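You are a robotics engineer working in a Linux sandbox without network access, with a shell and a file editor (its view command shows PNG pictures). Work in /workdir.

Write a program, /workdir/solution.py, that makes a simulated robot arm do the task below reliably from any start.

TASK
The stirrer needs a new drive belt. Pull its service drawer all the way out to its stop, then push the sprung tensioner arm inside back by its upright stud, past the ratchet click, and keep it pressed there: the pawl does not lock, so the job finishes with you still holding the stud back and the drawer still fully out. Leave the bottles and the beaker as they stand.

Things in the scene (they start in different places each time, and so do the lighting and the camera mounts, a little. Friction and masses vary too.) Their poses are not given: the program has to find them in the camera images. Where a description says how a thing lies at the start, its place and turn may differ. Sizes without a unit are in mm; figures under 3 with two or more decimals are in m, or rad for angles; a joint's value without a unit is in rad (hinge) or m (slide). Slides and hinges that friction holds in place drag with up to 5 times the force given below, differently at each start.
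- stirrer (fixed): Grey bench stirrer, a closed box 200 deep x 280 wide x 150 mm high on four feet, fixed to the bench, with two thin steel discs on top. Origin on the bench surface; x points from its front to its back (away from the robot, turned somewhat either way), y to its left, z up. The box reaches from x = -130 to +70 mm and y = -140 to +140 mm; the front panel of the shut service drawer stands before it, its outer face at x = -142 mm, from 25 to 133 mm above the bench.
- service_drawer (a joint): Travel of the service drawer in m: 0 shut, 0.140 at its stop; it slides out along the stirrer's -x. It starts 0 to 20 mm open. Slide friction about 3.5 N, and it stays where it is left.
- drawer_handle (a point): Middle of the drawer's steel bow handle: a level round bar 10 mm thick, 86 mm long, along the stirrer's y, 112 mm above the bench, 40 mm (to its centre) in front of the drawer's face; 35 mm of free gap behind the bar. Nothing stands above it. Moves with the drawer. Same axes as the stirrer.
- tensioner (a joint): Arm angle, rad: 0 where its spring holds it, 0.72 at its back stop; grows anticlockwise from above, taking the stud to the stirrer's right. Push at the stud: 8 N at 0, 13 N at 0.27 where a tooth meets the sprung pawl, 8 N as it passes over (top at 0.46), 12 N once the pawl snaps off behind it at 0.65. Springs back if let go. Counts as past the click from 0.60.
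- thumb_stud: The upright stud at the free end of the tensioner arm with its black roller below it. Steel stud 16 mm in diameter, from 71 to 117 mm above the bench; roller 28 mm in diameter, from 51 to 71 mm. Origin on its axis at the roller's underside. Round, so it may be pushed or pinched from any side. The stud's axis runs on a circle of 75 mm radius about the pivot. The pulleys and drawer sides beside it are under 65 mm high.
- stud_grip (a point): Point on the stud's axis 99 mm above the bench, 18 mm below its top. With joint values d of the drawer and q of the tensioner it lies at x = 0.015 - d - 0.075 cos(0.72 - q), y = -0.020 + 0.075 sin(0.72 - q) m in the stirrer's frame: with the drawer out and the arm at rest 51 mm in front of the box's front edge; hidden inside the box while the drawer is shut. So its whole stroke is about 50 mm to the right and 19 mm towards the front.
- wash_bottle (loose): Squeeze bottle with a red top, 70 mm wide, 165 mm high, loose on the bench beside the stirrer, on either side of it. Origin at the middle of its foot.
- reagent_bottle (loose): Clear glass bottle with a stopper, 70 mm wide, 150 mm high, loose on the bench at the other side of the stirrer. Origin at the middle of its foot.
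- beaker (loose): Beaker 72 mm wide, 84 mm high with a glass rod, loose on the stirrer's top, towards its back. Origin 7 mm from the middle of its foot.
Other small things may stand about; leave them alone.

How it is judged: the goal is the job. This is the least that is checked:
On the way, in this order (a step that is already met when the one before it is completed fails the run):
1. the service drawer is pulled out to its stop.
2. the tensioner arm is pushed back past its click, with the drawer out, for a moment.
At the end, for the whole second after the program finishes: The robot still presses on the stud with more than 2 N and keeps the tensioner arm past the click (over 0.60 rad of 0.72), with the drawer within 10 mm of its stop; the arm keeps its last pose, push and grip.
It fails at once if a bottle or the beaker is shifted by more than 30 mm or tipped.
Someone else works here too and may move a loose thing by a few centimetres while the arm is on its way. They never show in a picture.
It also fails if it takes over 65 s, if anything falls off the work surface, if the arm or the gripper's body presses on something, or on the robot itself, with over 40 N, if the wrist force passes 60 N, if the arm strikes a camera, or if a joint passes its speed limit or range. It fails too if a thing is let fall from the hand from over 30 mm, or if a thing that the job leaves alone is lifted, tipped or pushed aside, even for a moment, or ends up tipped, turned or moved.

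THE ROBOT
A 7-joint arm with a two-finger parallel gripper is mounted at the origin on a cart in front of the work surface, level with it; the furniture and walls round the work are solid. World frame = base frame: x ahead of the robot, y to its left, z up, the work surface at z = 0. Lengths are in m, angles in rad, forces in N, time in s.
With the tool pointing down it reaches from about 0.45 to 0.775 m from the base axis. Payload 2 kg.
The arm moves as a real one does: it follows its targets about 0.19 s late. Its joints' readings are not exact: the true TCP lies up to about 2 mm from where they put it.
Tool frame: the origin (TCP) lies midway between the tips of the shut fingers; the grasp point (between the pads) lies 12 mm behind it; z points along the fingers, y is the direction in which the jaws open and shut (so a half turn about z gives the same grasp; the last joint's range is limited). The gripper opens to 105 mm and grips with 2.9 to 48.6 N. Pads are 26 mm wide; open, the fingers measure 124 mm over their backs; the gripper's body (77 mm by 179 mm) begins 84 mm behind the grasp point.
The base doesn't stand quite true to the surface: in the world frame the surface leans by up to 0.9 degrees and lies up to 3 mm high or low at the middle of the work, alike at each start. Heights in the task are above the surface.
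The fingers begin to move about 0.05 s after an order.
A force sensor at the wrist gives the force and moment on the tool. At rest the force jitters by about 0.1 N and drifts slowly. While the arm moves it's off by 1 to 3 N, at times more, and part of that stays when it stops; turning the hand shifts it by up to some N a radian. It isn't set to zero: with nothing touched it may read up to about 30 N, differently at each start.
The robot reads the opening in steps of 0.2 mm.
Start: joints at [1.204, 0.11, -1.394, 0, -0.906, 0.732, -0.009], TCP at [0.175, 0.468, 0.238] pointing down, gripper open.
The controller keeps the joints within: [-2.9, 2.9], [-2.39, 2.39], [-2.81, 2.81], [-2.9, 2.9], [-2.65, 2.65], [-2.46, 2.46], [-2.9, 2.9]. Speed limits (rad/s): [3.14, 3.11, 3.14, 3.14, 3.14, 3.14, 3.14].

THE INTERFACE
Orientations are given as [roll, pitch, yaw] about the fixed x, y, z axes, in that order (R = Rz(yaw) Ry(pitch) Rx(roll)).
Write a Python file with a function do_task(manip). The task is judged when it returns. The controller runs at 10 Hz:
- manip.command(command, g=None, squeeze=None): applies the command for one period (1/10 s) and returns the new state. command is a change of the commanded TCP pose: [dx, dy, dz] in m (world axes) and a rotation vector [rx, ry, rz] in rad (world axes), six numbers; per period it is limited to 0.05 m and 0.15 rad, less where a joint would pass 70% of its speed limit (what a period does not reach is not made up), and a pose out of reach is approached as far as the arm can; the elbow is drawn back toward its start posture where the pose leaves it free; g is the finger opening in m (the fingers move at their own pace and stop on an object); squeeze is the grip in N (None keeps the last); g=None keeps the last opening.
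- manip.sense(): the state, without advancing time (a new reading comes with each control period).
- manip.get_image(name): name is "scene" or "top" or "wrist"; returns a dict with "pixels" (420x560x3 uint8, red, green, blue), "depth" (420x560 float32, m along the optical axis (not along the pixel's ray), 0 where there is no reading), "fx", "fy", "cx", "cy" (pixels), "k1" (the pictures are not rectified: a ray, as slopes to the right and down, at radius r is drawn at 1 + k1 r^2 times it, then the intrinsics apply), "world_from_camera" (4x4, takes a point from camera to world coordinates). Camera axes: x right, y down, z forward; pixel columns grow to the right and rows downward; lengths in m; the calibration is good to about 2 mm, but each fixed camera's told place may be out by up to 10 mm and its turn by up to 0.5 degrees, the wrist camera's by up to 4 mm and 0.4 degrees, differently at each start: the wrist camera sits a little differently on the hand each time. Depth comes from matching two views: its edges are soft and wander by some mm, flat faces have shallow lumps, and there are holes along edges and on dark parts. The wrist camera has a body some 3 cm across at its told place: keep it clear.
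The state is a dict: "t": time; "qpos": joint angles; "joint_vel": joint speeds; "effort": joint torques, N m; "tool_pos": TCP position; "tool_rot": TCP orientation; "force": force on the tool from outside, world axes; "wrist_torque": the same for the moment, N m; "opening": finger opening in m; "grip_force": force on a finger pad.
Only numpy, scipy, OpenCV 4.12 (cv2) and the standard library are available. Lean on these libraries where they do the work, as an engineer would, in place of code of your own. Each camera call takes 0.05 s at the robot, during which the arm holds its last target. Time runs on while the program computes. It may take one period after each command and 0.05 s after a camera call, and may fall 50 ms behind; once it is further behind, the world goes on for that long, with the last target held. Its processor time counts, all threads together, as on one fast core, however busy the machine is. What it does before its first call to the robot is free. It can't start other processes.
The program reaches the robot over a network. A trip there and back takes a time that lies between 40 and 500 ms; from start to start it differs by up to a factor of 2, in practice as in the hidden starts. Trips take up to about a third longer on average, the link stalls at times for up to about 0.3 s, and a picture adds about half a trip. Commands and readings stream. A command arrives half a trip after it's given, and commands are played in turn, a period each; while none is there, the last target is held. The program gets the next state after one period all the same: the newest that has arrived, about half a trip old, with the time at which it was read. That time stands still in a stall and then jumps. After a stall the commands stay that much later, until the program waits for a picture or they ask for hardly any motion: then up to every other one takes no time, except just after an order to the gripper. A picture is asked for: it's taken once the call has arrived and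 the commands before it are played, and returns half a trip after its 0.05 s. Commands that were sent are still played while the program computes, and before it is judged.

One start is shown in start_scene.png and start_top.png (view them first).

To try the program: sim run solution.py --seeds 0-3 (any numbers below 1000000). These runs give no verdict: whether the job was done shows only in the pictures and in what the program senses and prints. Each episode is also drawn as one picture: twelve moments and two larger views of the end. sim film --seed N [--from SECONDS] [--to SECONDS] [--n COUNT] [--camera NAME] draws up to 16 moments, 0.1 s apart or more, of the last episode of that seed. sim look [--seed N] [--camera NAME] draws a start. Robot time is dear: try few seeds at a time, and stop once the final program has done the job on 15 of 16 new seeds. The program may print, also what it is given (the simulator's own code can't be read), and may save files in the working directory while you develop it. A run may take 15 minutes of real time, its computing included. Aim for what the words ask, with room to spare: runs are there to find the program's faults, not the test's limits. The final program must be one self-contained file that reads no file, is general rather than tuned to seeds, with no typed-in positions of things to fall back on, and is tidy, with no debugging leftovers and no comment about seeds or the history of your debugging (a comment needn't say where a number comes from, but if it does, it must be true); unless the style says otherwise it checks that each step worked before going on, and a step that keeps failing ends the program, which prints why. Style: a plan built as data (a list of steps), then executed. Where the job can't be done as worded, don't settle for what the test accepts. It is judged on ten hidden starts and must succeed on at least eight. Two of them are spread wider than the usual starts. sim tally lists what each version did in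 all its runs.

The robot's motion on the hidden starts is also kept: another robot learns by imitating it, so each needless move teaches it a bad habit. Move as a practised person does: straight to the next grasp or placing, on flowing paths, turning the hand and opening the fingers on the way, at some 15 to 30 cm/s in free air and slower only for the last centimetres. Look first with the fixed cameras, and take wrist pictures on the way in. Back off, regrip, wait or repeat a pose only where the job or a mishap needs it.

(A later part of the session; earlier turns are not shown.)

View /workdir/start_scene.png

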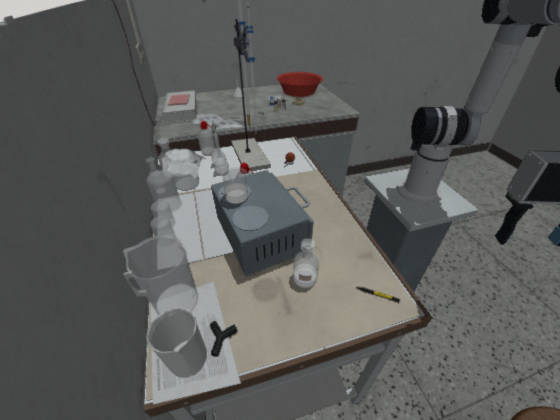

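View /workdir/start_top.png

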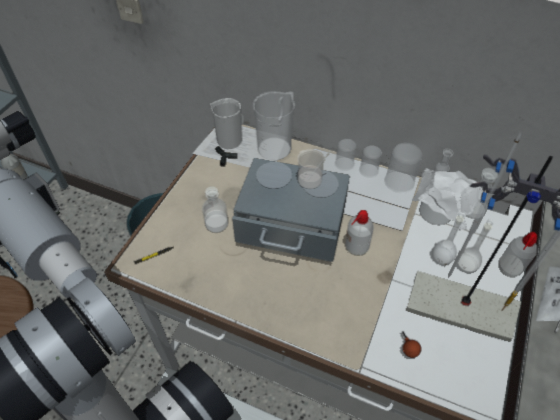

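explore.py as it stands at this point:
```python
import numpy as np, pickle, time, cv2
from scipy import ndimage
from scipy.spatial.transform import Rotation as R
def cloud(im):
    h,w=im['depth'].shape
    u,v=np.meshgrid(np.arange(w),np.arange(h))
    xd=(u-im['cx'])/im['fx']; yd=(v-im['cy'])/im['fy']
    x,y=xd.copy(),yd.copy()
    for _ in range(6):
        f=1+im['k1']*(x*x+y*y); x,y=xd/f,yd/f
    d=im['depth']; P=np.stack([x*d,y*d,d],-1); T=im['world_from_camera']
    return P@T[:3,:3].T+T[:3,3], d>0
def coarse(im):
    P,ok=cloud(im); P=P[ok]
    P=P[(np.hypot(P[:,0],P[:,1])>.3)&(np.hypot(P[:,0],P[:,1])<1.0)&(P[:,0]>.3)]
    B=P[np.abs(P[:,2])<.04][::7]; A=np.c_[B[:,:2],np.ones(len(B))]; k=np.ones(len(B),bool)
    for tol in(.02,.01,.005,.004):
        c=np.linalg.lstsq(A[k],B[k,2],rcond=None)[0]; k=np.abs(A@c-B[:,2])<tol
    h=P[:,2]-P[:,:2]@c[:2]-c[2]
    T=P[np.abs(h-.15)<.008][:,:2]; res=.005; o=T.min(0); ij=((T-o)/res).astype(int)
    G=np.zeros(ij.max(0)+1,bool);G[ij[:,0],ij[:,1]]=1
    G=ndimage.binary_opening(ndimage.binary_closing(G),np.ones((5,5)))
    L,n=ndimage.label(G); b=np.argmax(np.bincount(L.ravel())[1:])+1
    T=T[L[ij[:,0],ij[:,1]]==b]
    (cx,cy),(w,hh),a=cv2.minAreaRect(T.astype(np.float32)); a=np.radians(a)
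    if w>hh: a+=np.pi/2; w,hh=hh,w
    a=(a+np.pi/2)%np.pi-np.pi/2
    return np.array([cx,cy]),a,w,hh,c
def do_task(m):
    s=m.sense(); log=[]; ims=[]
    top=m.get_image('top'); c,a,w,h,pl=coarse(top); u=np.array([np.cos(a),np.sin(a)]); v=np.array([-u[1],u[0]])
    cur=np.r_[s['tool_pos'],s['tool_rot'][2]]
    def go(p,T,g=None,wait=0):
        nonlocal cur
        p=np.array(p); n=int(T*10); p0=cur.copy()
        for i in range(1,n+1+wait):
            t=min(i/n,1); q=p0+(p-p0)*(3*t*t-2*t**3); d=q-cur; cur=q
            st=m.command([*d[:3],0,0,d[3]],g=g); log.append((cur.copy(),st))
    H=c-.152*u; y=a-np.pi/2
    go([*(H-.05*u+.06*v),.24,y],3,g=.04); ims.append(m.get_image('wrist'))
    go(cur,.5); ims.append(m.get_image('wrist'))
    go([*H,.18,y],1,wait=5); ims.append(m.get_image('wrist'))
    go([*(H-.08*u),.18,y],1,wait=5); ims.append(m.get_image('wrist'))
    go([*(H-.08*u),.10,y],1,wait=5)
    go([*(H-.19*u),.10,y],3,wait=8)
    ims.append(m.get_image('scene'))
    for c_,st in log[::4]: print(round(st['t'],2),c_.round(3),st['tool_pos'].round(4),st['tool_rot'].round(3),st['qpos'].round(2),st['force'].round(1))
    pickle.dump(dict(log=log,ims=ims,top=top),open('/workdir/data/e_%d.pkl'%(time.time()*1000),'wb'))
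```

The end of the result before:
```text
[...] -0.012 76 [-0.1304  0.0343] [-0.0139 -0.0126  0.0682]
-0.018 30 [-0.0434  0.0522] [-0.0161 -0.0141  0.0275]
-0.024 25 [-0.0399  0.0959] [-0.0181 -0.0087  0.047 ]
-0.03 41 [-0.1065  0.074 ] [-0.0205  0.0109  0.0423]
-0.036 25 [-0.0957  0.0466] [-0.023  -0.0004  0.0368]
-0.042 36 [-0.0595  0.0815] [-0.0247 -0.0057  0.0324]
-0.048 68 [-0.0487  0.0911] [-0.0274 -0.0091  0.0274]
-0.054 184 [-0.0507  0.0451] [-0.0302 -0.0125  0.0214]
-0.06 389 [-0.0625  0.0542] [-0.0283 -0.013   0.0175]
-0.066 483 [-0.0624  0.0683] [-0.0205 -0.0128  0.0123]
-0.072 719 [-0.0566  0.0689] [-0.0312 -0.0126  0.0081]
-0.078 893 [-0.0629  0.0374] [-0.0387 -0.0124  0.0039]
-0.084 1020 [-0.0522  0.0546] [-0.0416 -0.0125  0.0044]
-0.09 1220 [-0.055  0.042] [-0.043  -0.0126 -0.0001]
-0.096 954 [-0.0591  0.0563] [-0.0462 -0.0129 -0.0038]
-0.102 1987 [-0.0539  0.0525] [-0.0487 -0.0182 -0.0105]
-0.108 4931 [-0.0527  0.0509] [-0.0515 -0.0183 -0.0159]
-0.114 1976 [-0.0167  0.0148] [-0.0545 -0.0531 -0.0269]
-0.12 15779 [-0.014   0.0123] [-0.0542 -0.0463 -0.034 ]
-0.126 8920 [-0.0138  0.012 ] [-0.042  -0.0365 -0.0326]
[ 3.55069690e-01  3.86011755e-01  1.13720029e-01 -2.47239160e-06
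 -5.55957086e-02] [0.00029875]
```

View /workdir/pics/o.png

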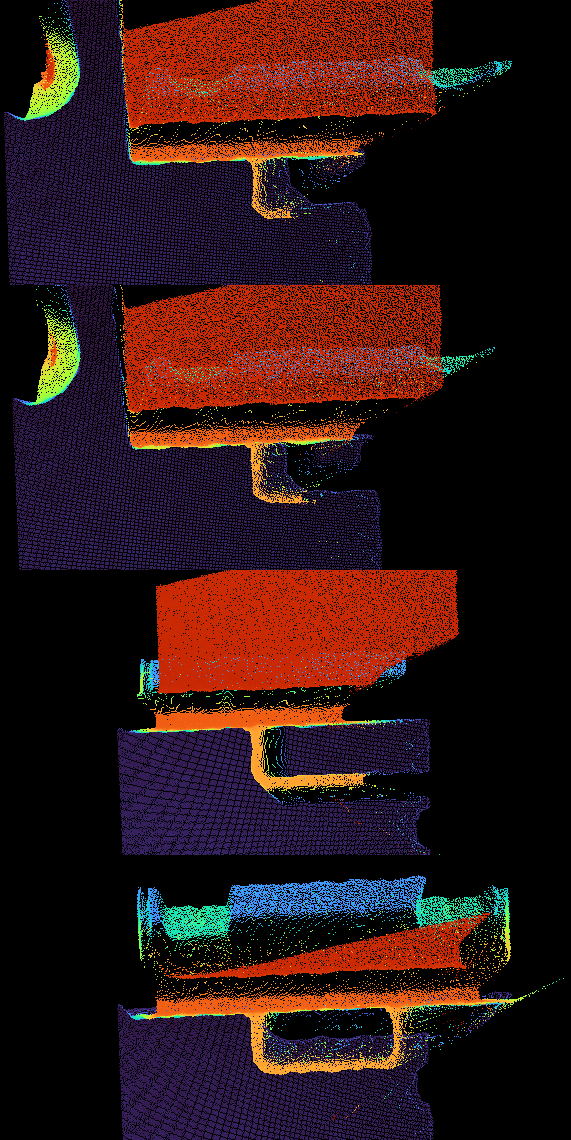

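```bash
cd /workdir; cat > base.py <<'E'
from dataclasses import dataclass, replace
import cv2
import numpy as np
from scipy import ndimage
from scipy.interpolate import BPoly
from scipy.optimize import least_squares
from scipy.spatial.transform import Rotation

BOX_DEPTH, BOX_WIDTH, BOX_TOP = 0.200, 0.280, 0.150
BOX_FRONT, PANEL_FACE, HANDLE_X = -0.130, -0.142, -0.182
class StepFailed(Exception): pass

@dataclass(frozen=True)
class Frame:
    origin: np.ndarray
    yaw: float
    normal: np.ndarray
    @property
    def axes(self):
        x = np.cross([-np.sin(self.yaw), np.cos(self.yaw), 0.0], self.normal)
        x /= np.linalg.norm(x)
        return np.column_stack([x, np.cross(self.normal, x), self.normal])
    def to_world(self, p): return np.asarray(p) @ self.axes.T + self.origin
    def to_local(self, p): return (np.asarray(p) - self.origin) @ self.axes
    def moved(self, shift, turn=0.0): return Frame(self.to_world(shift), self.yaw + turn, self.normal)

def point_cloud(image, stride):
    depth = image["depth"][::stride, ::stride]
    rows, cols = np.nonzero(depth > 0)
    matrix = np.array([[image["fx"], 0, image["cx"]], [0, image["fy"], image["cy"]], [0, 0, 1]])
    pixels = stride * np.column_stack([cols, rows]).astype(np.float64)
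    rays = cv2.undistortPoints(pixels[:, None], matrix, np.array([image["k1"], 0, 0, 0]))[:, 0]
    points = np.column_stack([rays, np.ones(len(rays))]) * depth[rows, cols, None]
    pose = np.asarray(image["world_from_camera"])
    return points @ pose[:3, :3].T + pose[:3, 3]

def crop(points, low, high):
    return points[np.all((points > low) & (points < high), axis=1)]

def trimmed_fit(inputs, values, tolerances):
    design = np.column_stack([inputs, np.ones(len(values))])
    residual = values - np.median(values)
    for tolerance in tolerances:
        keep = np.abs(residual) < tolerance
        coef = np.linalg.lstsq(design[keep], values[keep], rcond=None)[0]
        residual = values - design @ coef
    return coef

def find_box(image):
    points = crop(point_cloud(image, 1), (0.3, -0.6, -0.04), (1.1, 0.6, 0.2))
    low = points[points[:, 2] < 0.04][::10]
    a, b, c = trimmed_fit(low[:, :2], low[:, 2], (0.02, 0.01, 0.005, 0.004))
    height = points[:, 2] - points[:, :2] @ (a, b) - c
    top = points[np.abs(height - BOX_TOP) < 0.008, :2]
    cells = tuple(((top - top.min(axis=0)) / 0.005).astype(int).T)
    grid = np.zeros(np.max(cells, axis=1) + 1, bool)
    grid[cells] = True
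    labels, _ = ndimage.label(ndimage.binary_opening(ndimage.binary_closing(grid), np.ones((5, 5))))
    top = top[labels[cells] == 1 + np.argmax(np.bincount(labels.ravel())[1:])]
    centre, size, angle = cv2.minAreaRect(top.astype(np.float32))
    yaw = np.radians(angle + (90 if size[0] > size[1] else 0))
    yaw = (yaw + np.pi / 2) % np.pi - np.pi / 2
    normal = np.array([-a, -b, 1.0])
    frame = Frame(np.array([*centre, np.dot(centre, (a, b)) + c]), yaw, normal / np.linalg.norm(normal))
    return frame.moved((-BOX_FRONT - BOX_DEPTH / 2, 0, 0))

def edge(points, axis, sign):
    strips = np.floor(points[:, 1 - axis] / 0.005).astype(int)
    return sign * np.median(ndimage.maximum(sign * points[:, axis], strips - strips.min(), np.unique(strips - strips.min())))

def measure_front(image, frame):
    world = point_cloud(image, 2)
    p = frame.to_local(world)
    top = crop(p, (-0.10, -0.12, 0.125), (-0.05, 0.12, 0.175))
    frame = frame.moved((0, 0, np.median(top[:, 2]) - BOX_TOP))
    p = frame.to_local(world)
    face = crop(p, (-0.19, -0.11, 0.045), (-0.11, 0.11, 0.098))
    slope, x = trimmed_fit(face[:, 1], face[:, 0], (0.012, 0.004, 0.002))
    frame = frame.moved((x - PANEL_FACE, 0, 0), -np.arctan(slope))
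    p = frame.to_local(world)
    top = crop(p, (-0.15, -0.18, 0.144), (-0.04, 0.165, 0.156))
    front = edge(top[np.abs(top[:,1])<.11], 0, -1); left = edge(top[top[:,0]>front+.01], 1, 1)
    bar = crop(p, (-0.2, -0.03, 0.108), (-0.16, 0.025, 0.122))
    leg = crop(p, (-0.17, 0.02, 0.108), (-0.152, 0.08, 0.122))
    print('front',round(front,4),'left',round(left,4),'bar',len(bar),np.median(bar,0).round(4),'leg',np.median(leg,0).round(4)[1]-left+.14,'dyaw',np.degrees(-slope).round(2),len(face))
    opened = front - BOX_FRONT
    return frame.moved((opened, left - BOX_WIDTH / 2, 0)), opened
E
cp base.py explore2.py; cat >> explore2.py <<'E'
import pickle,time
def do_task(m):
    s=m.sense(); log=[]; ims=[]
    top=m.get_image('top'); F=find_box(top)
    cur=np.r_[s['tool_pos'],s['tool_rot'][2]]; st=s; tag=''
    def go(p,y,T,g=None,wait=0,sq=None,lin=False,stop=None):
        nonlocal cur,st
        p=np.r_[F.to_world(p),F.yaw+y]; n=int(T*10); p0=cur.copy()
        for i in range(1,n+1+wait):
            t=min(i/n,1); q=p0+(p-p0)*(t if lin else 3*t*t-2*t**3); d=q-cur; cur=q
            st=m.command([*d[:3],0,0,d[3]],g=g,squeeze=sq); log.append((tag,cur.copy(),st))
            if stop and stop(): return
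    def hold(n,**k): go(F.to_local(cur[:3]),cur[3]-F.yaw,n/10,**k)
    Y=-np.pi/2
    go((-.25,.055,.22),Y,2.6,g=.032); ims.append(m.get_image('wrist'))
    F,d0=measure_front(ims[-1],F); print('d0',d0)
    go((HANDLE_X-d0,0,.16),Y,1); tag='down'; go((HANDLE_X-d0,0,.101),Y,1,wait=4)
    f0=st['force'].copy()
    tag='close';hold(10,g=0,sq=25)
    tag='pull';go((HANDLE_X-.13,0,.101),Y,1.6)
    go((HANDLE_X-.155,0,.101),Y,5,lin=True,stop=lambda:(st['force']-f0)@F.axes[:,0]>28)
    hold(6); xs=F.to_local(st['tool_pos'])[0]
    go((xs+.001,0,.101),Y,.3)
    tag='open';hold(8,g=.032)
    F=F.moved((xs+.001-HANDLE_X+.14,0,0))
    tag='hop';go((HANDLE_X-.14,0,.19),Y,1,g=.032); go((-.24,0,.2),Y,1,wait=3); ims.append(m.get_image('wrist'))
    go((-.1814,.0295,.16),-np.pi,2,g=.04,sq=48,wait=3); ims.append(m.get_image('wrist'))
    tag='down2';go((-.1814,.0295,.090),-np.pi,1.2,wait=5); f1=st['force'].copy()
    tag='push';go((-.179,.0175,.090),-np.pi,1,lin=True)
    for y in np.arange(.0285,-.032,-.001):
        q=.72-np.arcsin(max(y+.02,0)/.075)
        go((-.125-.075*np.cos(.72-q)+.0024-.009*q,y-.012,.090),-np.pi,.1,lin=True)
        if (st['force']-f1)@F.axes[:,1]>24: break
    hold(10); ims.append(m.get_image('wrist'))
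    for tg,c_,s in log:
        if tg and tg!='hop': print(tg,round(s['t'],2),(1e3*F.to_local(c_[:3])).round(1),(1e3*F.to_local(s['tool_pos'])).round(1),((s['force']-(f1 if tg in('push','down2') else f0))@F.axes).round(1),round(s['opening']*1e3,1),round(s['grip_force'],1))
    pickle.dump(dict(log=log,ims=ims,top=top),open('/workdir/data/e_%d.pkl'%(time.time()*1000),'wb'))
E
sim run explore2.py --seeds 4
```

```text
seed 4: stopped at 20.59 s: the force at the wrist passed 60 N (20.59 s)
  peaks (forces smoothed over 0.04 s; joint_speed as a share of its limit): {'wrist_N': 60.87, 'joint_speed': 0.37}
  printed:
    front -0.1111 left 0.1184 bar 19 [-0.1815  0.0146  0.1168] leg 0.08450729838805436 dyaw 1.36 1091
    d0 0.018852129067865667
seed 4 drawn, picture: /workdir/pics/film_8_4.png
1 run
```

View /workdir/pics/film_8_4.png

```bash
cd /workdir; sim film --seed 4 --from 2.5 --to 20.5 --n 16 --camera wrist
```

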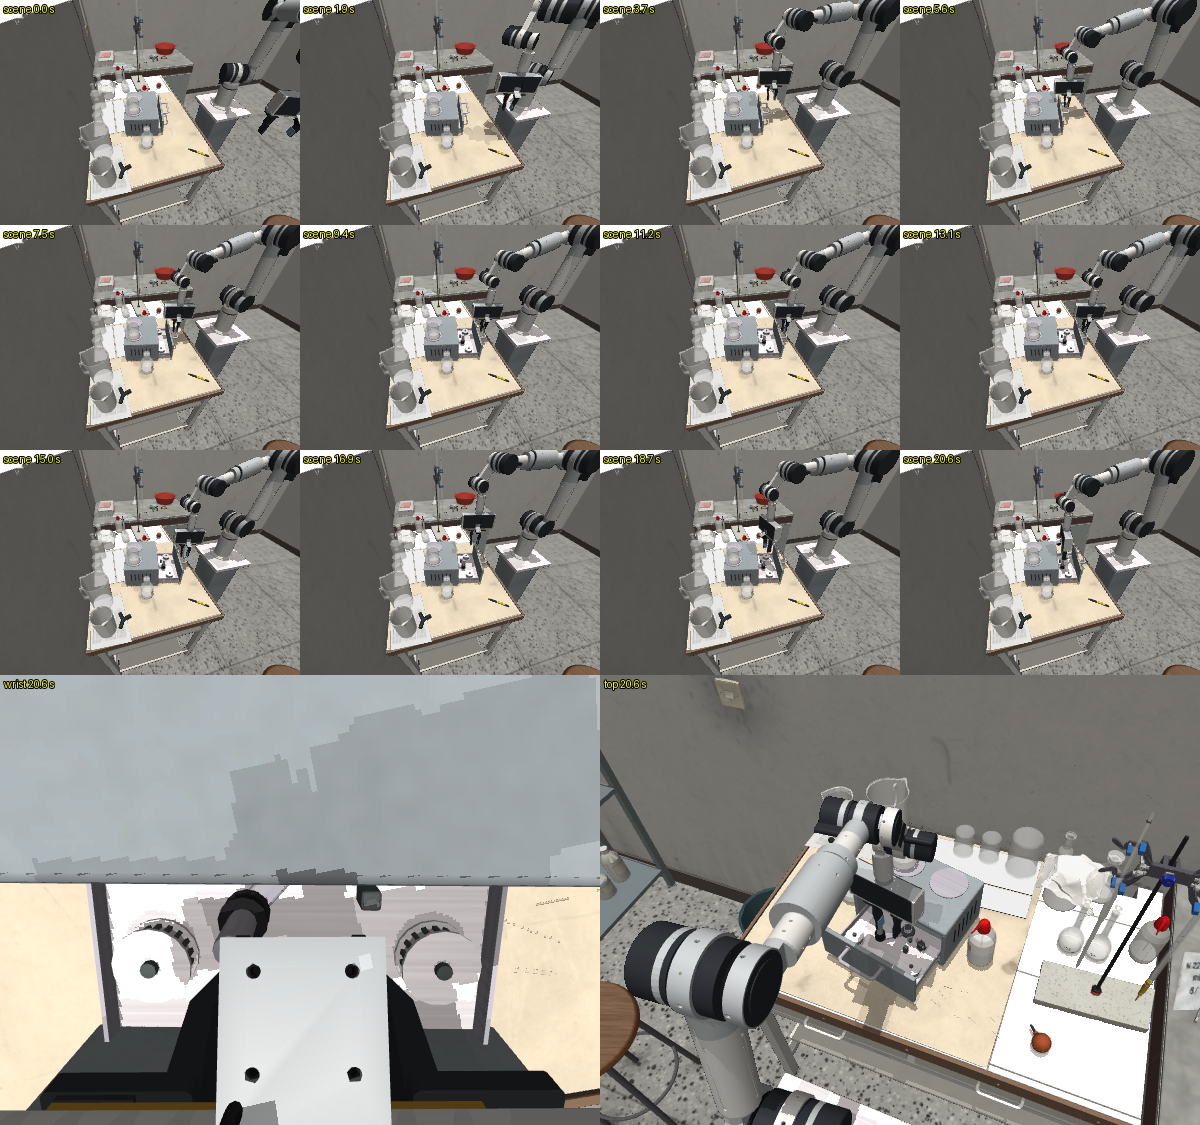

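```text
picture: /workdir/pics/part_0_4.png
```

View /workdir/pics/part_0_4.png

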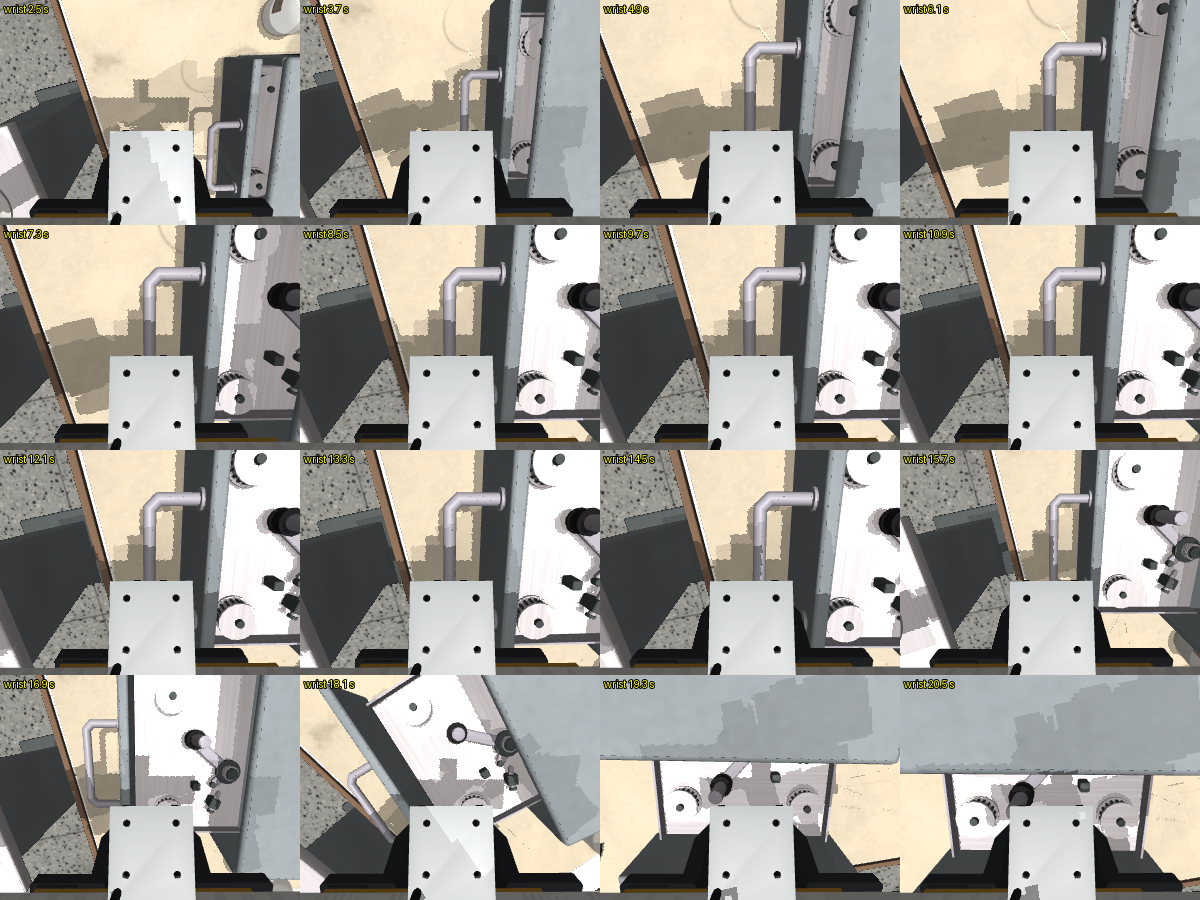

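```bash
cd /workdir; python3 - <<'E'
s=open('explore2.py').read()
s=s.replace("left - BOX_WIDTH / 2, 0)), opened","np.median(leg[:,1])-.048, 0)), opened")
s=s.replace("go((-.25,.055,.22)","go((-.235,.05,.22)")
s=s.replace("def do_task(m):\n    s=m.sense(); log=[]; ims=[]","def do_task(m):\n    s=m.sense(); log=[]; ims=[]")
s=s.replace("    tag='down2'","    dump()\n    tag='down2'")
s=s.replace("    for tg,c_,s in log:","    for tg,c_,s in log:")
s=s.replace("    Y=-np.pi/2\n","    Y=-np.pi/2\n    def dump(): pickle.dump(dict(log=log,ims=ims,top=top,F=(F.origin,F.yaw,F.normal)),open('/workdir/data/x.pkl','wb'))\n")
s=s.replace("    pickle.dump(dict(log=log,ims=ims,top=top),open('/workdir/data/e_%d.pkl'%(time.time()*1000),'wb'))","    dump()")
open('explore2.py','w').write(s)
E
sim run explore2.py --seeds 4
```

```text
seed 4: ran (30.82 s)
  peaks (forces smoothed over 0.04 s; joint_speed as a share of its limit): {'wrist_N': 26.61, 'joint_speed': 0.37}
  printed:
    numpy/_core/fromnumeric.py:3860: RuntimeWarning: Mean of empty slice.
      return _methods._mean(a, axis=axis, dtype=dtype,
    numpy/_core/_methods.py:136: RuntimeWarning: invalid value encountered in divide
      ret = um.true_divide(
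    front -0.1104 left 0.1485 bar 0 [nan nan nan] leg 0.05364129364378155 dyaw 1.16 884
    d0 0.01958644816795302
    down 3.96 [-202.5    0.   158.3] [-205.6    3.4  164.9] [-0.4 -0.2 -0.5] 31.9 0.0
    down 3.97 [-202.5    0.   153.9] [-205.4    3.2  164.6] [-0.2 -0.3 -0.5] 31.9 0.0
    down 3.97 [-202.5    0.   147.3] [-205.4    3.2  164.6] [-0.2 -0.3 -0.5] 31.9 0.0
    down 4.26 [-202.5   -0.   139.2] [-202.7    0.7  159.7] [-0.2  0.2 -0.1] 31.9 0.0
    down 4.35 [-202.5    0.   130.5] [-202.3    0.7  158.5] [-0.3  0.1  0. ] 31.9 0.0
    down 4.46 [-202.5   -0.   121.8] [-202.1    0.6  154.7] [-0.3  0.1 -0.1] 31.9 0.0
    down 4.56 [-202.5   -0.   113.7] [-202.2    0.5  148.8] [-0.5  1.  -0.4] 31.9 0.0
    down 4.66 [-202.5   -0.   107.1] [-202.3    0.4  141.5] [ 0.5  0.6 -0.2] 31.9 0.0
    down 4.76 [-202.5   -0.   102.7] [-202.4    0.3  133.3] [ 0.1 -0.2  0.5] 31.9 0.0
    down 4.86 [-202.5   -0.   101. ] [-202.5    0.3  124.9] [0.1 0.9 0.9] 31.9 0.0
    down 4.95 [-202.5   -0.   101. ] [-2.025e+02  2.000e-01  1.178e+02] [-0.8  0.4 -0.1] 31.9 0.0
    down 5.06 [-202.5   -0.   101. ] [-2.026e+02  1.000e-01  1.106e+02] [-0.6  0.8 -0.5] 31.9 0.0
    down 5.16 [-202.5   -0.   101. ] [-2.026e+02  1.000e-01  1.059e+02] [-0.3  0.5 -0.4] 31.9 0.0
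    down 5.26 [-202.5   -0.   101. ] [-2.026e+02  1.000e-01  1.034e+02] [0. 0. 0.] 31.9 0.0
    close 5.36 [-202.5   -0.   101. ] [-2.024e+02  1.000e-01  1.025e+02] [-0.5  0.4  0. ] 31.9 0.0
    close 5.46 [-202.5   -0.   101. ] [-2.023e+02  2.000e-01  1.021e+02] [-0.2  0.3  0.1] 31.9 0.0
    close 5.56 [-202.5   -0.   101. ] [-2.023e+02  2.000e-01  1.019e+02] [-0.2  0.5  0. ] 21.3 0.0
    close 5.66 [-202.5   -0.   101. ] [-2.020e+02  2.000e-01  1.018e+02] [-0.6 -1.7  0.6] 9.7 25.1
    close 5.76 [-202.5   -0.   101. ] [-2.020e+02  2.000e-01  1.018e+02] [-0.6 -1.5  1.6] 9.7 25.0
    close 5.85 [-202.5   -0.   101. ] [-2.020e+02  2.000e-01  1.018e+02] [-0.6 -1.6  1.8] 9.7 25.0
    close 5.96 [-202.5   -0.   101. ] [-2.020e+02  2.000e-01  1.018e+02] [-0.6 -1.5  1.8] 9.7 25.0
    close 6.06 [-202.5   -0.   101. ] [-2.020e+02  2.000e-01  1.018e+02] [-0.5 -1.6  1.6] 9.7 25.0
    close 6.16 [-202.5   -0.   101. ] [-2.020e+02  2.000e-01  1.018e+02] [-0.6 -1.6  1.6] 9.7 25.0
    close 6.25 [-202.5   -0.   101. ] [-2.020e+02  2.000e-01  1.018e+02] [-0.6 -1.7  1.7] 9.7 25.0
    pull 6.36 [-203.7   -0.   101. ] [-2.020e+02  2.000e-01  1.018e+02] [-0.6 -1.7  1.7] 9.7 25.0
    pull 6.46 [-207.2   -0.   101. ] [-2.020e+02  2.000e-01  1.018e+02] [-0.4 -1.6  3.1] 9.7 25.0
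    pull 6.56 [-212.7   -0.   101. ] [-2.020e+02  2.000e-01  1.018e+02] [ 0.1 -1.2  9.3] 9.7 25.0
    pull 6.66 [-219.8   -0.   101. ] [-2.020e+02  2.000e-01  1.017e+02] [ 1.1 -0.8 20. ] 9.7 25.0
    pull 6.76 [-228.1   -0.   101. ] [-2.020e+02  2.000e-01  1.017e+02] [ 5.6  1.3 14.9] 9.7 25.0
    pull 6.86 [-237.4   -0.   101. ] [-2.047e+02  2.000e-01  1.017e+02] [ 5.3  4.7 13.3] 9.7 25.0
    pull 6.96 [-247.4   -0.   101. ] [-210.     0.3  101.7] [ 6.3  0.9 13.3] 9.7 25.0
    pull 7.06 [-257.7   -0.   101. ] [-217.4    0.3  101.7] [ 5.6  1.5 13. ] 9.7 25.0
    pull 7.16 [-268.    0.  101.] [-226.4    0.3  101.7] [ 5.4  1.  12.1] 9.7 25.0
    pull 7.26 [-278.   -0.  101.] [-236.1    0.3  101.8] [ 5.2  1.2 12.5] 9.7 25.0
    pull 7.36 [-287.3   -0.   101. ] [-246.2    0.4  101.8] [ 5.8  0.6 12.3] 9.7 25.0
    pull 7.46 [-295.7   -0.   101. ] [-256.4    0.4  101.8] [ 5.1  0.7 12.4] 9.7 25.0
    pull 7.55 [-302.7   -0.   101. ] [-265.6    0.4  101.8] [ 5.3  0.2 12.7] 9.7 25.0
    pull 7.65 [-308.2   -0.   101. ] [-275.2    0.5  101.8] [ 4.8  0.7 12.4] 9.7 25.0
    pull 7.76 [-311.7   -0.   101. ] [-284.6    0.5  101.8] [ 5.5 -0.6 12.3] 9.7 25.0
    pull 7.86 [-312.9   -0.   101. ] [-292.     0.5  101.8] [ 5.1 -0.  12.7] 9.7 25.0
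    pull 7.96 [-313.4   -0.   101. ] [-297.9    0.5  101.9] [ 4.2  0.3 12.7] 9.7 25.0
    pull 8.06 [-313.9   -0.   101. ] [-302.     0.5  101.9] [ 4.8 -0.4 12.8] 9.7 25.0
    pull 8.16 [-314.4   -0.   101. ] [-304.3    0.6  101.9] [ 4.9 -0.8 13.2] 9.7 25.0
    pull 8.26 [-314.9    0.   101. ] [-305.6    0.6  101.9] [ 4.8 -0.3 13.7] 9.7 25.0
    pull 8.36 [-315.4    0.   101. ] [-306.3    0.6  101.9] [ 4.5 -0.4 13.8] 9.7 25.0
    pull 8.45 [-315.9    0.   101. ] [-306.9    0.6  101.9] [ 4.5 -0.6 13.8] 9.7 25.0
    pull 8.56 [-316.4   -0.   101. ] [-307.5    0.6  101.9] [ 4.6 -0.8 13.7] 9.7 25.0
    pull 8.66 [-316.9   -0.   101. ] [-308.     0.6  101.9] [ 4.9 -1.  14. ] 9.7 25.0
    pull 8.75 [-317.4    0.   101. ] [-308.5    0.6  101.9] [ 4.7 -0.8 13.7] 9.7 25.0
    pull 8.86 [-317.9    0.   101. ] [-309.     0.6  101.9] [ 4.7 -1.1 13.9] 9.7 25.0
    pull 8.96 [-318.4   -0.   101. ] [-309.5    0.6  101.9] [ 4.9 -1.  14.1] 9.7 25.0
    pull 9.06 [-318.9   -0.   101. ] [-310.1    0.6  101.9] [ 4.7 -1.  14.1] 9.7 25.0
    pull 9.15 [-319.4    0.   101. ] [-310.5    0.6  101.9] [ 4.8 -0.8 14.3] 9.7 25.0
    pull 9.26 [-319.9    0.   101. ] [-311.1    0.6  101.9] [ 4.8 -1.  14.2] 9.7 25.0
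    pull 9.36 [-320.4   -0.   101. ] [-311.6    0.6  101.9] [ 4.8 -1.  14.2] 9.7 25.0
    pull 9.46 [-320.9   -0.   101. ] [-312.1    0.6  101.9] [ 4.6 -1.1 14.3] 9.7 25.0
    pull 9.56 [-321.4   -0.   101. ] [-312.6    0.6  101.9] [ 4.7 -1.1 14.2] 9.7 25.0
    pull 9.66 [-321.9    0.   101. ] [-313.1    0.6  101.9] [ 5.  -1.1 14.2] 9.7 25.0
    pull 9.75 [-322.4    0.   101. ] [-313.6    0.6  101.9] [ 4.8 -1.1 14.1] 9.7 25.0
    pull 9.85 [-322.9    0.   101. ] [-314.1    0.6  101.9] [ 4.8 -1.3 14. ] 9.7 25.0
    pull 9.96 [-323.4   -0.   101. ] [-314.6    0.6  101.9] [ 4.8 -1.3 14.1] 9.7 25.0
    pull 10.05 [-323.9   -0.   101. ] [-315.1    0.6  101.9] [ 4.3 -1.1 13.9] 9.7 25.0
    pull 10.16 [-324.4    0.   101. ] [-315.6    0.6  101.9] [ 4.6 -1.1 14. ] 9.7 25.0
    pull 10.26 [-324.9    0.   101. ] [-316.1    0.6  101.9] [ 4.6 -1.1 14.1] 9.7 25.0
    pull 10.36 [-325.4    0.   101. ] [-316.7    0.6  101.9] [ 4.7 -1.2 13.8] 9.7 25.0
    pull 10.46 [-325.9    0.   101. ] [-317.2    0.6  101.9] [ 4.5 -1.3 14.1] 9.7 25.0
    pull 10.56 [-326.4   -0.   101. ] [-317.7    0.6  101.9] [ 4.8 -1.3 13.9] 9.7 25.0
    pull 10.66 [-326.9    0.   101. ] [-318.2    0.6  101.9] [ 4.6 -1.2 14.1] 9.7 25.0
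    pull 10.76 [-327.4    0.   101. ] [-318.7    0.6  101.9] [ 4.6 -1.3 13.9] 9.7 25.0
    pull 10.86 [-327.9    0.   101. ] [-319.2    0.6  101.9] [ 4.6 -1.2 14. ] 9.7 25.0
    pull 10.96 [-328.4   -0.   101. ] [-319.7    0.6  101.9] [ 4.7 -1.1 14.1] 9.7 25.0
    pull 11.05 [-328.9   -0.   101. ] [-320.2    0.6  101.9] [ 4.6 -1.1 14.2] 9.7 25.0
    pull 11.15 [-329.4    0.   101. ] [-320.7    0.6  101.9] [ 4.7 -1.3 14.1] 9.7 25.0
    pull 11.26 [-329.9    0.   101. ] [-321.2    0.6  101.9] [ 4.5 -1.2 14.2] 9.7 25.0
    pull 11.36 [-330.4   -0.   101. ] [-321.7    0.6  101.9] [ 4.4 -1.3 14.1] 9.7 25.0
    pull 11.46 [-330.9   -0.   101. ] [-322.2    0.6  101.9] [ 4.6 -1.2 14.2] 9.7 25.0
    pull 11.56 [-331.4    0.   101. ] [-322.8    0.6  101.9] [ 4.5 -1.3 14.1] 9.7 25.0
    pull 11.66 [-331.9    0.   101. ] [-323.2    0.6  101.9] [ 5.5 -1.5 13.2] 9.7 25.0
    pull 11.75 [-332.4   -0.   101. ] [-323.2    0.6  101.9] [ 6.7 -1.8 12.3] 9.7 25.0
    pull 11.86 [-332.9    0.   101. ] [-323.2    0.6  101.9] [ 8.3 -2.1 11.1] 9.7 25.0
    pull 11.96 [-333.4    0.   101. ] [-323.2    0.6  101.9] [ 9.6 -2.2  9.9] 9.7 25.0
    pull 12.06 [-333.9    0.   101. ] [-323.2    0.6  101.9] [10.9 -2.3  8.4] 9.7 25.0
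    pull 12.16 [-334.4    0.   101. ] [-323.1    0.6  101.9] [12.4 -2.2  7.3] 9.7 25.0
    pull 12.26 [-334.9    0.   101. ] [-323.1    0.7  101.9] [13.8 -2.1  5.9] 9.7 25.0
    pull 12.36 [-335.4    0.   101. ] [-323.1    0.7  101.9] [15.2 -2.4  4.8] 9.7 25.0
    pull 12.45 [-335.9    0.   101. ] [-323.1    0.7  101.9] [16.3 -2.5  3.5] 9.7 25.0
    pull 12.56 [-336.4   -0.   101. ] [-323.1    0.7  101.9] [17.8 -2.6  2. ] 9.7 25.0
    pull 12.65 [-336.9    0.   101. ] [-323.1    0.7  101.9] [19.2 -2.5  1. ] 9.7 25.0
    pull 12.76 [-337.4    0.   101. ] [-323.1    0.7  101.9] [20.5 -2.7 -0.5] 9.7 25.0
    pull 12.86 [-337.9    0.   101. ] [-323.     0.7  101.9] [22.  -2.7 -2.7] 9.7 25.0
    pull 12.96 [-337.9    0.   101. ] [-323.     0.7  101.9] [23.2 -3.  -3.2] 9.7 25.0
    pull 13.06 [-337.9    0.   101. ] [-323.     0.7  101.9] [24.4 -3.1 -4.5] 9.7 25.0
    pull 13.16 [-337.9    0.   101. ] [-323.     0.7  101.9] [25.6 -3.  -5.5] 9.7 25.0
    pull 13.25 [-337.9    0.   101. ] [-323.     0.7  101.9] [25.3 -3.2 -5.2] 9.7 25.0
    pull 13.35 [-337.9    0.   101. ] [-323.     0.7  101.9] [25.5 -3.3 -5.3] 9.7 25.0
    pull 13.46 [-337.9    0.   101. ] [-323.     0.7  101.9] [25.5 -3.2 -5.4] 9.7 25.0
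    pull 13.56 [-333.8   -0.   101. ] [-323.     0.7  101.9] [25.5 -3.2 -5.4] 9.7 25.0
    pull 13.66 [-326.1    0.   101. ] [-323.     0.7  101.9] [25.3 -3.4 -5.2] 9.7 25.0
    pull 13.75 [-322.    0.  101.] [-323.     0.7  101.9] [23.9 -4.  -4.7] 9.7 25.0
    open 13.86 [-322.    0.  101.] [-323.     0.7  101.8] [14.9 -7.6  9.2] 9.7 25.0
    open 13.96 [-322.    0.  101.] [-323.1    0.5  101.8] [-0.4  2.8 20.6] 9.7 25.0
    open 14.05 [-322.    0.  101.] [-324.6   -0.9   99.1] [-0.5  0.5 -0.1] 19.1 0.0
    open 14.16 [-322.   -0.  101.] [-324.2   -0.9   98.4] [-0.1  0.5 -0.2] 30.5 0.0
    open 14.26 [-322.   -0.  101.] [-3.229e+02 -3.000e-01  9.990e+01] [-0.2  0.3 -0.1] 31.7 0.0
    open 14.36 [-322.   -0.  101.] [-322.2    0.   100.8] [-0.4  0.1  0.1] 31.9 0.0
    open 14.46 [-322.   -0.  101.] [-3.220e+02  1.000e-01  1.012e+02] [-0.3  0.1  0.2] 31.9 0.0
    open 14.56 [-322.   -0.  101.] [-3.219e+02  2.000e-01  1.014e+02] [-0.2  0.2  0.1] 31.9 0.0
    down2 19.65 [-181.4   29.5  158.6] [-181.5   29.2  160.7] [ 0.3  0.3 -0.3] 39.9 0.0
    down2 19.75 [-181.4   29.5  154.8] [-181.4   29.6  160.5] [ 0.1  0.1 -0.3] 39.9 0.0
    down2 19.85 [-181.4   29.5  149.1] [-180.2   30.1  160.1] [ 0.1 -0.5 -0.3] 39.9 0.0
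    down2 19.95 [-181.4   29.5  141.9] [-178.3   30.9  158.8] [ 0.5  0.2 -0.1] 39.9 0.0
    down2 20.05 [-181.4   29.5  133.7] [-178.8   30.8  153.4] [ 0.9 -0.2  0.2] 39.9 0.0
    down2 20.15 [-181.4   29.5  125. ] [-180.    30.3  145.6] [0.5 0.5 0.3] 39.9 0.0
    down2 20.25 [-181.4   29.5  116.3] [-180.6   30.   137.4] [0.5 0.2 0.1] 39.9 0.0
    down2 20.34 [-181.4   29.5  108.1] [-180.9   29.9  129.7] [-0.1 -0.3  0.4] 39.9 0.0
    down2 20.45 [-181.4   29.5  100.9] [-181.1   29.9  120.4] [ 0.5 -0.   0.1] 39.9 0.0
    down2 20.55 [-181.4   29.5   95.2] [-181.2   29.8  112.3] [ 0.6 -0.4 -0.3] 39.9 0.0
    down2 20.65 [-181.4   29.5   91.4] [-181.3   29.8  104.9] [ 0.1  0.2 -0.2] 39.9 0.0
    down2 20.75 [-181.4   29.5   90. ] [-181.4   29.7   98.9] [ 0.3 -0.1 -0.5] 39.9 0.0
    down2 20.85 [-181.4   29.5   90. ] [-181.5   29.7   94.6] [ 0.2 -0.4 -0.3] 39.9 0.0
    down2 20.95 [-181.4   29.5   90. ] [-181.4   29.7   92.3] [-0.   0.1 -0.5] 39.9 0.0
    down2 21.05 [-181.4   29.5   90. ] [-181.3   29.8   91.4] [ 0.1  0.  -0.4] 39.9 0.0
    down2 21.15 [-181.4   29.5   90. ] [-181.2   29.8   91.1] [-0.1  0.   0.1] 39.9 0.0
    down2 21.25 [-181.4   29.5   90. ] [-181.2   29.8   90.9] [0. 0. 0.] 39.9 0.0
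    push 21.34 [-181.2   28.3   90. ] [-181.2   29.8   90.8] [ 0.1  0.1 -0.2] 39.9 0.0
    push 21.45 [-180.9   27.1   90. ] [-181.3   29.8   90.7] [ 0.1 -0.  -0.1] 39.9 0.0
    push 21.55 [-180.7   25.9   90. ] [-181.4   29.7   90.5] [-0.   0.1 -0.1] 39.9 0.0
    push 21.65 [-180.4   24.7   90. ] [-181.6   29.7   90.3] [0.2 0.3 0. ] 39.9 0.0
    push 21.75 [-180.2   23.5   90. ] [-181.7   29.3   90. ] [-0.1  0.3 -0.1] 39.9 0.0
    push 21.85 [-180.    22.3   90. ] [-181.3   27.5   89.8] [-0.2  0.2 -0.3] 39.9 0.0
    push 21.95 [-179.7   21.1   90. ] [-180.7   25.5   89.5] [-0.   0.   0.1] 39.9 0.0
    push 22.05 [-179.5   19.9   90. ] [-180.3   23.6   89.3] [ 0.4  0.6 -0.1] 39.9 0.0
    push 22.15 [-179.2   18.7   90. ] [-179.9   22.1   89. ] [ 0.5  0.2 -0.3] 39.9 0.0
    push 22.25 [-179.    17.5   90. ] [-179.6   20.7   88.9] [ 0.4  0.6 -0.4] 39.9 0.0
    push 22.34 [-180.    16.5   90. ] [-179.1   19.6   89.4] [ 0.6  0.2 -0.4] 39.9 0.0
    push 22.44 [-180.9   15.5   90. ] [-178.7   18.6   90.1] [ 0.4  0.4 -0.5] 39.9 0.0
    push 22.55 [-181.9   14.5   90. ] [-178.9   17.5   90.5] [ 0.4  0.1 -0.3] 39.9 0.0
    push 22.65 [-182.8   13.5   90. ] [-179.9   16.4   90.6] [ 0.2  0.2 -0.4] 39.9 0.0
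    push 22.75 [-183.7   12.5   90. ] [-181.1   15.3   90.6] [ 0.   0.2 -0.1] 39.9 0.0
    push 22.85 [-184.6   11.5   90. ] [-181.8   14.6   90.7] [ 1.2  1.4 -1.5] 39.9 0.7
    push 22.95 [-185.5   10.5   90. ] [-182.    14.5   90.8] [ 3.5  4.  -3.2] 39.9 1.9
    push 23.05 [-186.3    9.5   90. ] [-182.1   14.3   90.8] [ 5.1  6.6 -4.5] 40.2 3.2
    push 23.15 [-187.1    8.5   90. ] [-182.7   13.7   90.9] [ 4.7  6.6 -4.7] 40.2 3.3
    push 23.25 [-187.8    7.5   90. ] [-183.4   13.    90.9] [ 4.3  7.1 -4.6] 40.2 3.5
    push 23.35 [-188.6    6.5   90. ] [-184.1   12.2   90.9] [ 4.1  7.7 -4.8] 40.2 3.7
    push 23.45 [-189.3    5.5   90. ] [-185.    11.3   90.9] [ 4.1  7.6 -4.6] 40.2 3.8
    push 23.55 [-190.     4.5   90. ] [-185.9   10.3   90.9] [ 3.8  8.2 -4.7] 40.2 4.0
    push 23.65 [-190.7    3.5   90. ] [-186.8    9.3   90.9] [ 3.4  8.2 -4.6] 40.2 4.1
    push 23.75 [-191.4    2.5   90. ] [-187.6    8.3   90.9] [ 3.1  8.6 -4.1] 40.2 4.3
    push 23.85 [-192.     1.5   90. ] [-188.4    7.3   90.9] [ 3.1  8.8 -3.8] 40.2 4.4
    push 23.95 [-192.6    0.5   90. ] [-189.     6.6   90.9] [ 3.4  8.4 -4.4] 40.2 4.3
    push 24.05 [-193.2   -0.5   90. ] [-189.7    5.7   90.9] [ 3.4  9.  -4.2] 40.2 4.4
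    push 24.15 [-193.8   -1.5   90. ] [-190.5    4.7   90.9] [ 3.1  8.9 -4.1] 40.2 4.4
    push 24.25 [-194.4   -2.5   90. ] [-191.2    3.8   90.9] [ 3.   9.1 -4.1] 40.2 4.5
    push 24.35 [-194.9   -3.5   90. ] [-191.8    2.9   90.9] [ 2.8  9.3 -4.2] 40.2 4.6
    push 24.45 [-195.5   -4.5   90. ] [-192.5    1.9   90.9] [ 2.5  9.6 -4. ] 40.2 4.7
    push 24.55 [-196.    -5.5   90. ] [-193.1    1.    90.9] [ 2.4  9.7 -3.8] 40.2 4.8
    push 24.65 [-196.5   -6.5   90. ] [-193.8    0.    90.9] [ 2.3 10.1 -3.6] 40.2 4.9
    push 24.75 [-197.    -7.5   90. ] [-194.4   -0.9   90.9] [ 2.3 10.  -3.6] 40.2 4.9
    push 24.85 [-197.4   -8.5   90. ] [-195.    -1.9   90.9] [ 2.  10.  -3.2] 40.2 5.0
    push 24.95 [-197.9   -9.5   90. ] [-195.5   -2.8   90.9] [ 1.6 10.2 -3.5] 40.2 5.1
    push 25.04 [-198.3  -10.5   90. ] [-196.    -3.5   90.9] [ 1.7 10.5 -3.5] 40.2 5.4
    push 25.15 [-198.7  -11.5   90. ] [-196.4   -4.2   90.9] [ 1.9 12.2 -4. ] 40.2 6.0
    push 25.25 [-199.1  -12.5   90. ] [-196.8   -4.9   90.8] [ 1.6 12.7 -4.7] 40.2 5.8
    push 25.35 [-199.5  -13.5   90. ] [-197.2   -5.8   90.8] [ 1.7 13.1 -4.1] 40.2 6.6
    push 25.45 [-199.9  -14.5   90. ] [-197.8   -6.8   90.8] [ 1.2 13.2 -4.1] 40.2 6.5
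    push 25.55 [-200.2  -15.5   90. ] [-198.3   -7.8   90.9] [ 1.2 12.7 -3.8] 40.2 6.4
    push 25.65 [-200.6  -16.5   90. ] [-198.8   -8.9   90.8] [ 1.1 12.8 -3.7] 40.2 6.3
    push 25.75 [-200.9  -17.5   90. ] [-199.3   -9.9   90.9] [ 0.4 12.8 -2.6] 40.2 6.3
    push 25.85 [-201.2  -18.5   90. ] [-199.8  -11.    90.9] [ 0.3 13.  -2.6] 40.2 6.2
    push 25.95 [-201.5  -19.5   90. ] [-200.3  -12.1   90.9] [ 1.  11.1 -1.8] 40.2 6.6
    push 26.05 [-201.8  -20.5   90. ] [-200.7  -13.1   90.9] [ 0.5 11.8 -2. ] 40.2 6.5
    push 26.15 [-202.1  -21.5   90. ] [-201.2  -14.2   90.9] [-0.3 13.  -2.1] 40.2 5.2
    push 26.25 [-202.3  -22.5   90. ] [-201.6  -15.3   90.9] [-0.8 12.7 -1.9] 40.2 5.3
    push 26.35 [-202.6  -23.5   90. ] [-202.   -16.3   90.9] [-0.5 11.2 -1.2] 40.2 6.6
    push 26.45 [-202.8  -24.5   90. ] [-202.4  -17.4   90.9] [-1.8 12.3 -0.8] 40.2 6.0
    push 26.55 [-203.   -25.5   90. ] [-202.8  -18.4   90.9] [-2.  12.5 -1. ] 40.2 5.0
    push 26.65 [-203.2  -26.5   90. ] [-203.1  -19.5   90.9] [-1.7 11.6 -0.7] 40.2 5.2
    push 26.75 [-203.4  -27.5   90. ] [-203.5  -20.6   90.9] [-1.4 11.1 -1.1] 40.2 5.0
    push 26.85 [-203.6  -28.5   90. ] [-203.8  -21.6   90.9] [-1.6 10.7  0.3] 40.2 5.2
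    push 26.95 [-203.7  -29.5   90. ] [-204.1  -22.7   90.9] [-1.8 10.3  0.2] 40.2 5.2
    push 27.05 [-203.9  -30.5   90. ] [-204.4  -23.7   90.9] [-2.1 10.3  0.5] 40.2 5.1
    push 27.15 [-204.   -31.5   90. ] [-204.6  -24.8   90.9] [-2.1 10.3  0.7] 40.2 5.0
    push 27.25 [-204.1  -32.5   90. ] [-204.9  -25.8   90.9] [-2.   9.9  1.4] 40.2 4.9
    push 27.35 [-204.1  -33.5   90. ] [-205.1  -26.8   90.9] [-2.1 11.   1.2] 40.2 5.2
    push 27.45 [-204.1  -34.5   90. ] [-205.3  -27.6   90.9] [-3.2 12.   1.2] 40.2 5.9
    push 27.55 [-204.1  -35.5   90. ] [-205.5  -28.6   90.9] [-3.4 12.6  1.5] 40.2 6.1
    push 27.64 [-204.1  -36.5   90. ] [-205.6  -29.2   90.9] [-3.6 12.4  1. ] 40.2 6.3
    push 27.74 [-204.1  -37.5   90. ] [-205.7  -29.9   90.9] [-4.  12.8  1.8] 40.2 6.4
    push 27.85 [-204.1  -38.5   90. ] [-205.9  -31.    90.9] [-3.5 12.6  1.9] 40.2 6.4
    push 27.95 [-204.1  -39.5   90. ] [-206.1  -32.    90.9] [-4.1 12.8  2.2] 40.2 6.4
    push 28.05 [-204.1  -40.5   90. ] [-206.2  -33.1   90.9] [-4.4 12.9  2. ] 40.2 6.4
    push 28.15 [-204.1  -41.5   90. ] [-206.4  -34.1   90.9] [-4.6 13.2  2.1] 40.2 6.5
    push 28.25 [-204.1  -42.5   90. ] [-206.5  -35.1   90.9] [-4.4 12.8  2.3] 40.2 6.5
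    push 28.35 [-204.1  -43.5   90. ] [-206.3  -35.3   90.9] [-4.3 15.6  1.8] 40.2 7.9
    push 28.45 [-204.1  -43.5   90. ] [-206.3  -35.4   90.9] [-4.3 18.1  1.3] 40.2 9.1
    push 28.55 [-204.1  -43.5   90. ] [-206.3  -35.4   90.8] [-4.2 19.4  0.8] 40.2 9.8
    push 28.65 [-204.1  -43.5   90. ] [-206.3  -35.4   90.8] [-4.1 20.   0.7] 40.2 10.1
    push 28.75 [-204.1  -43.5   90. ] [-206.3  -35.5   90.8] [-4.  20.4  0.6] 40.2 10.3
    push 28.85 [-204.1  -43.5   90. ] [-206.3  -35.5   90.8] [-3.9 20.3  0.4] 40.2 10.3
    push 28.95 [-204.1  -43.5   90. ] [-206.3  -35.5   90.8] [-4.  20.4  0.6] 40.2 10.3
    push 29.05 [-204.1  -43.5   90. ] [-206.3  -35.5   90.8] [-3.9 20.4  0.5] 40.2 10.3
    push 29.14 [-204.1  -43.5   90. ] [-206.3  -35.5   90.8] [-3.8 20.5  0.5] 40.2 10.3
    push 29.24 [-204.1  -43.5   90. ] [-206.3  -35.5   90.8] [-3.8 20.5  0.5] 40.2 10.4
    push 29.35 [-204.1  -43.5   90. ] [-206.3  -35.5   90.8] [-3.9 20.6  0.4] 40.2 10.4
seed 4 drawn, picture: /workdir/pics/film_9_4.png
1 run
```

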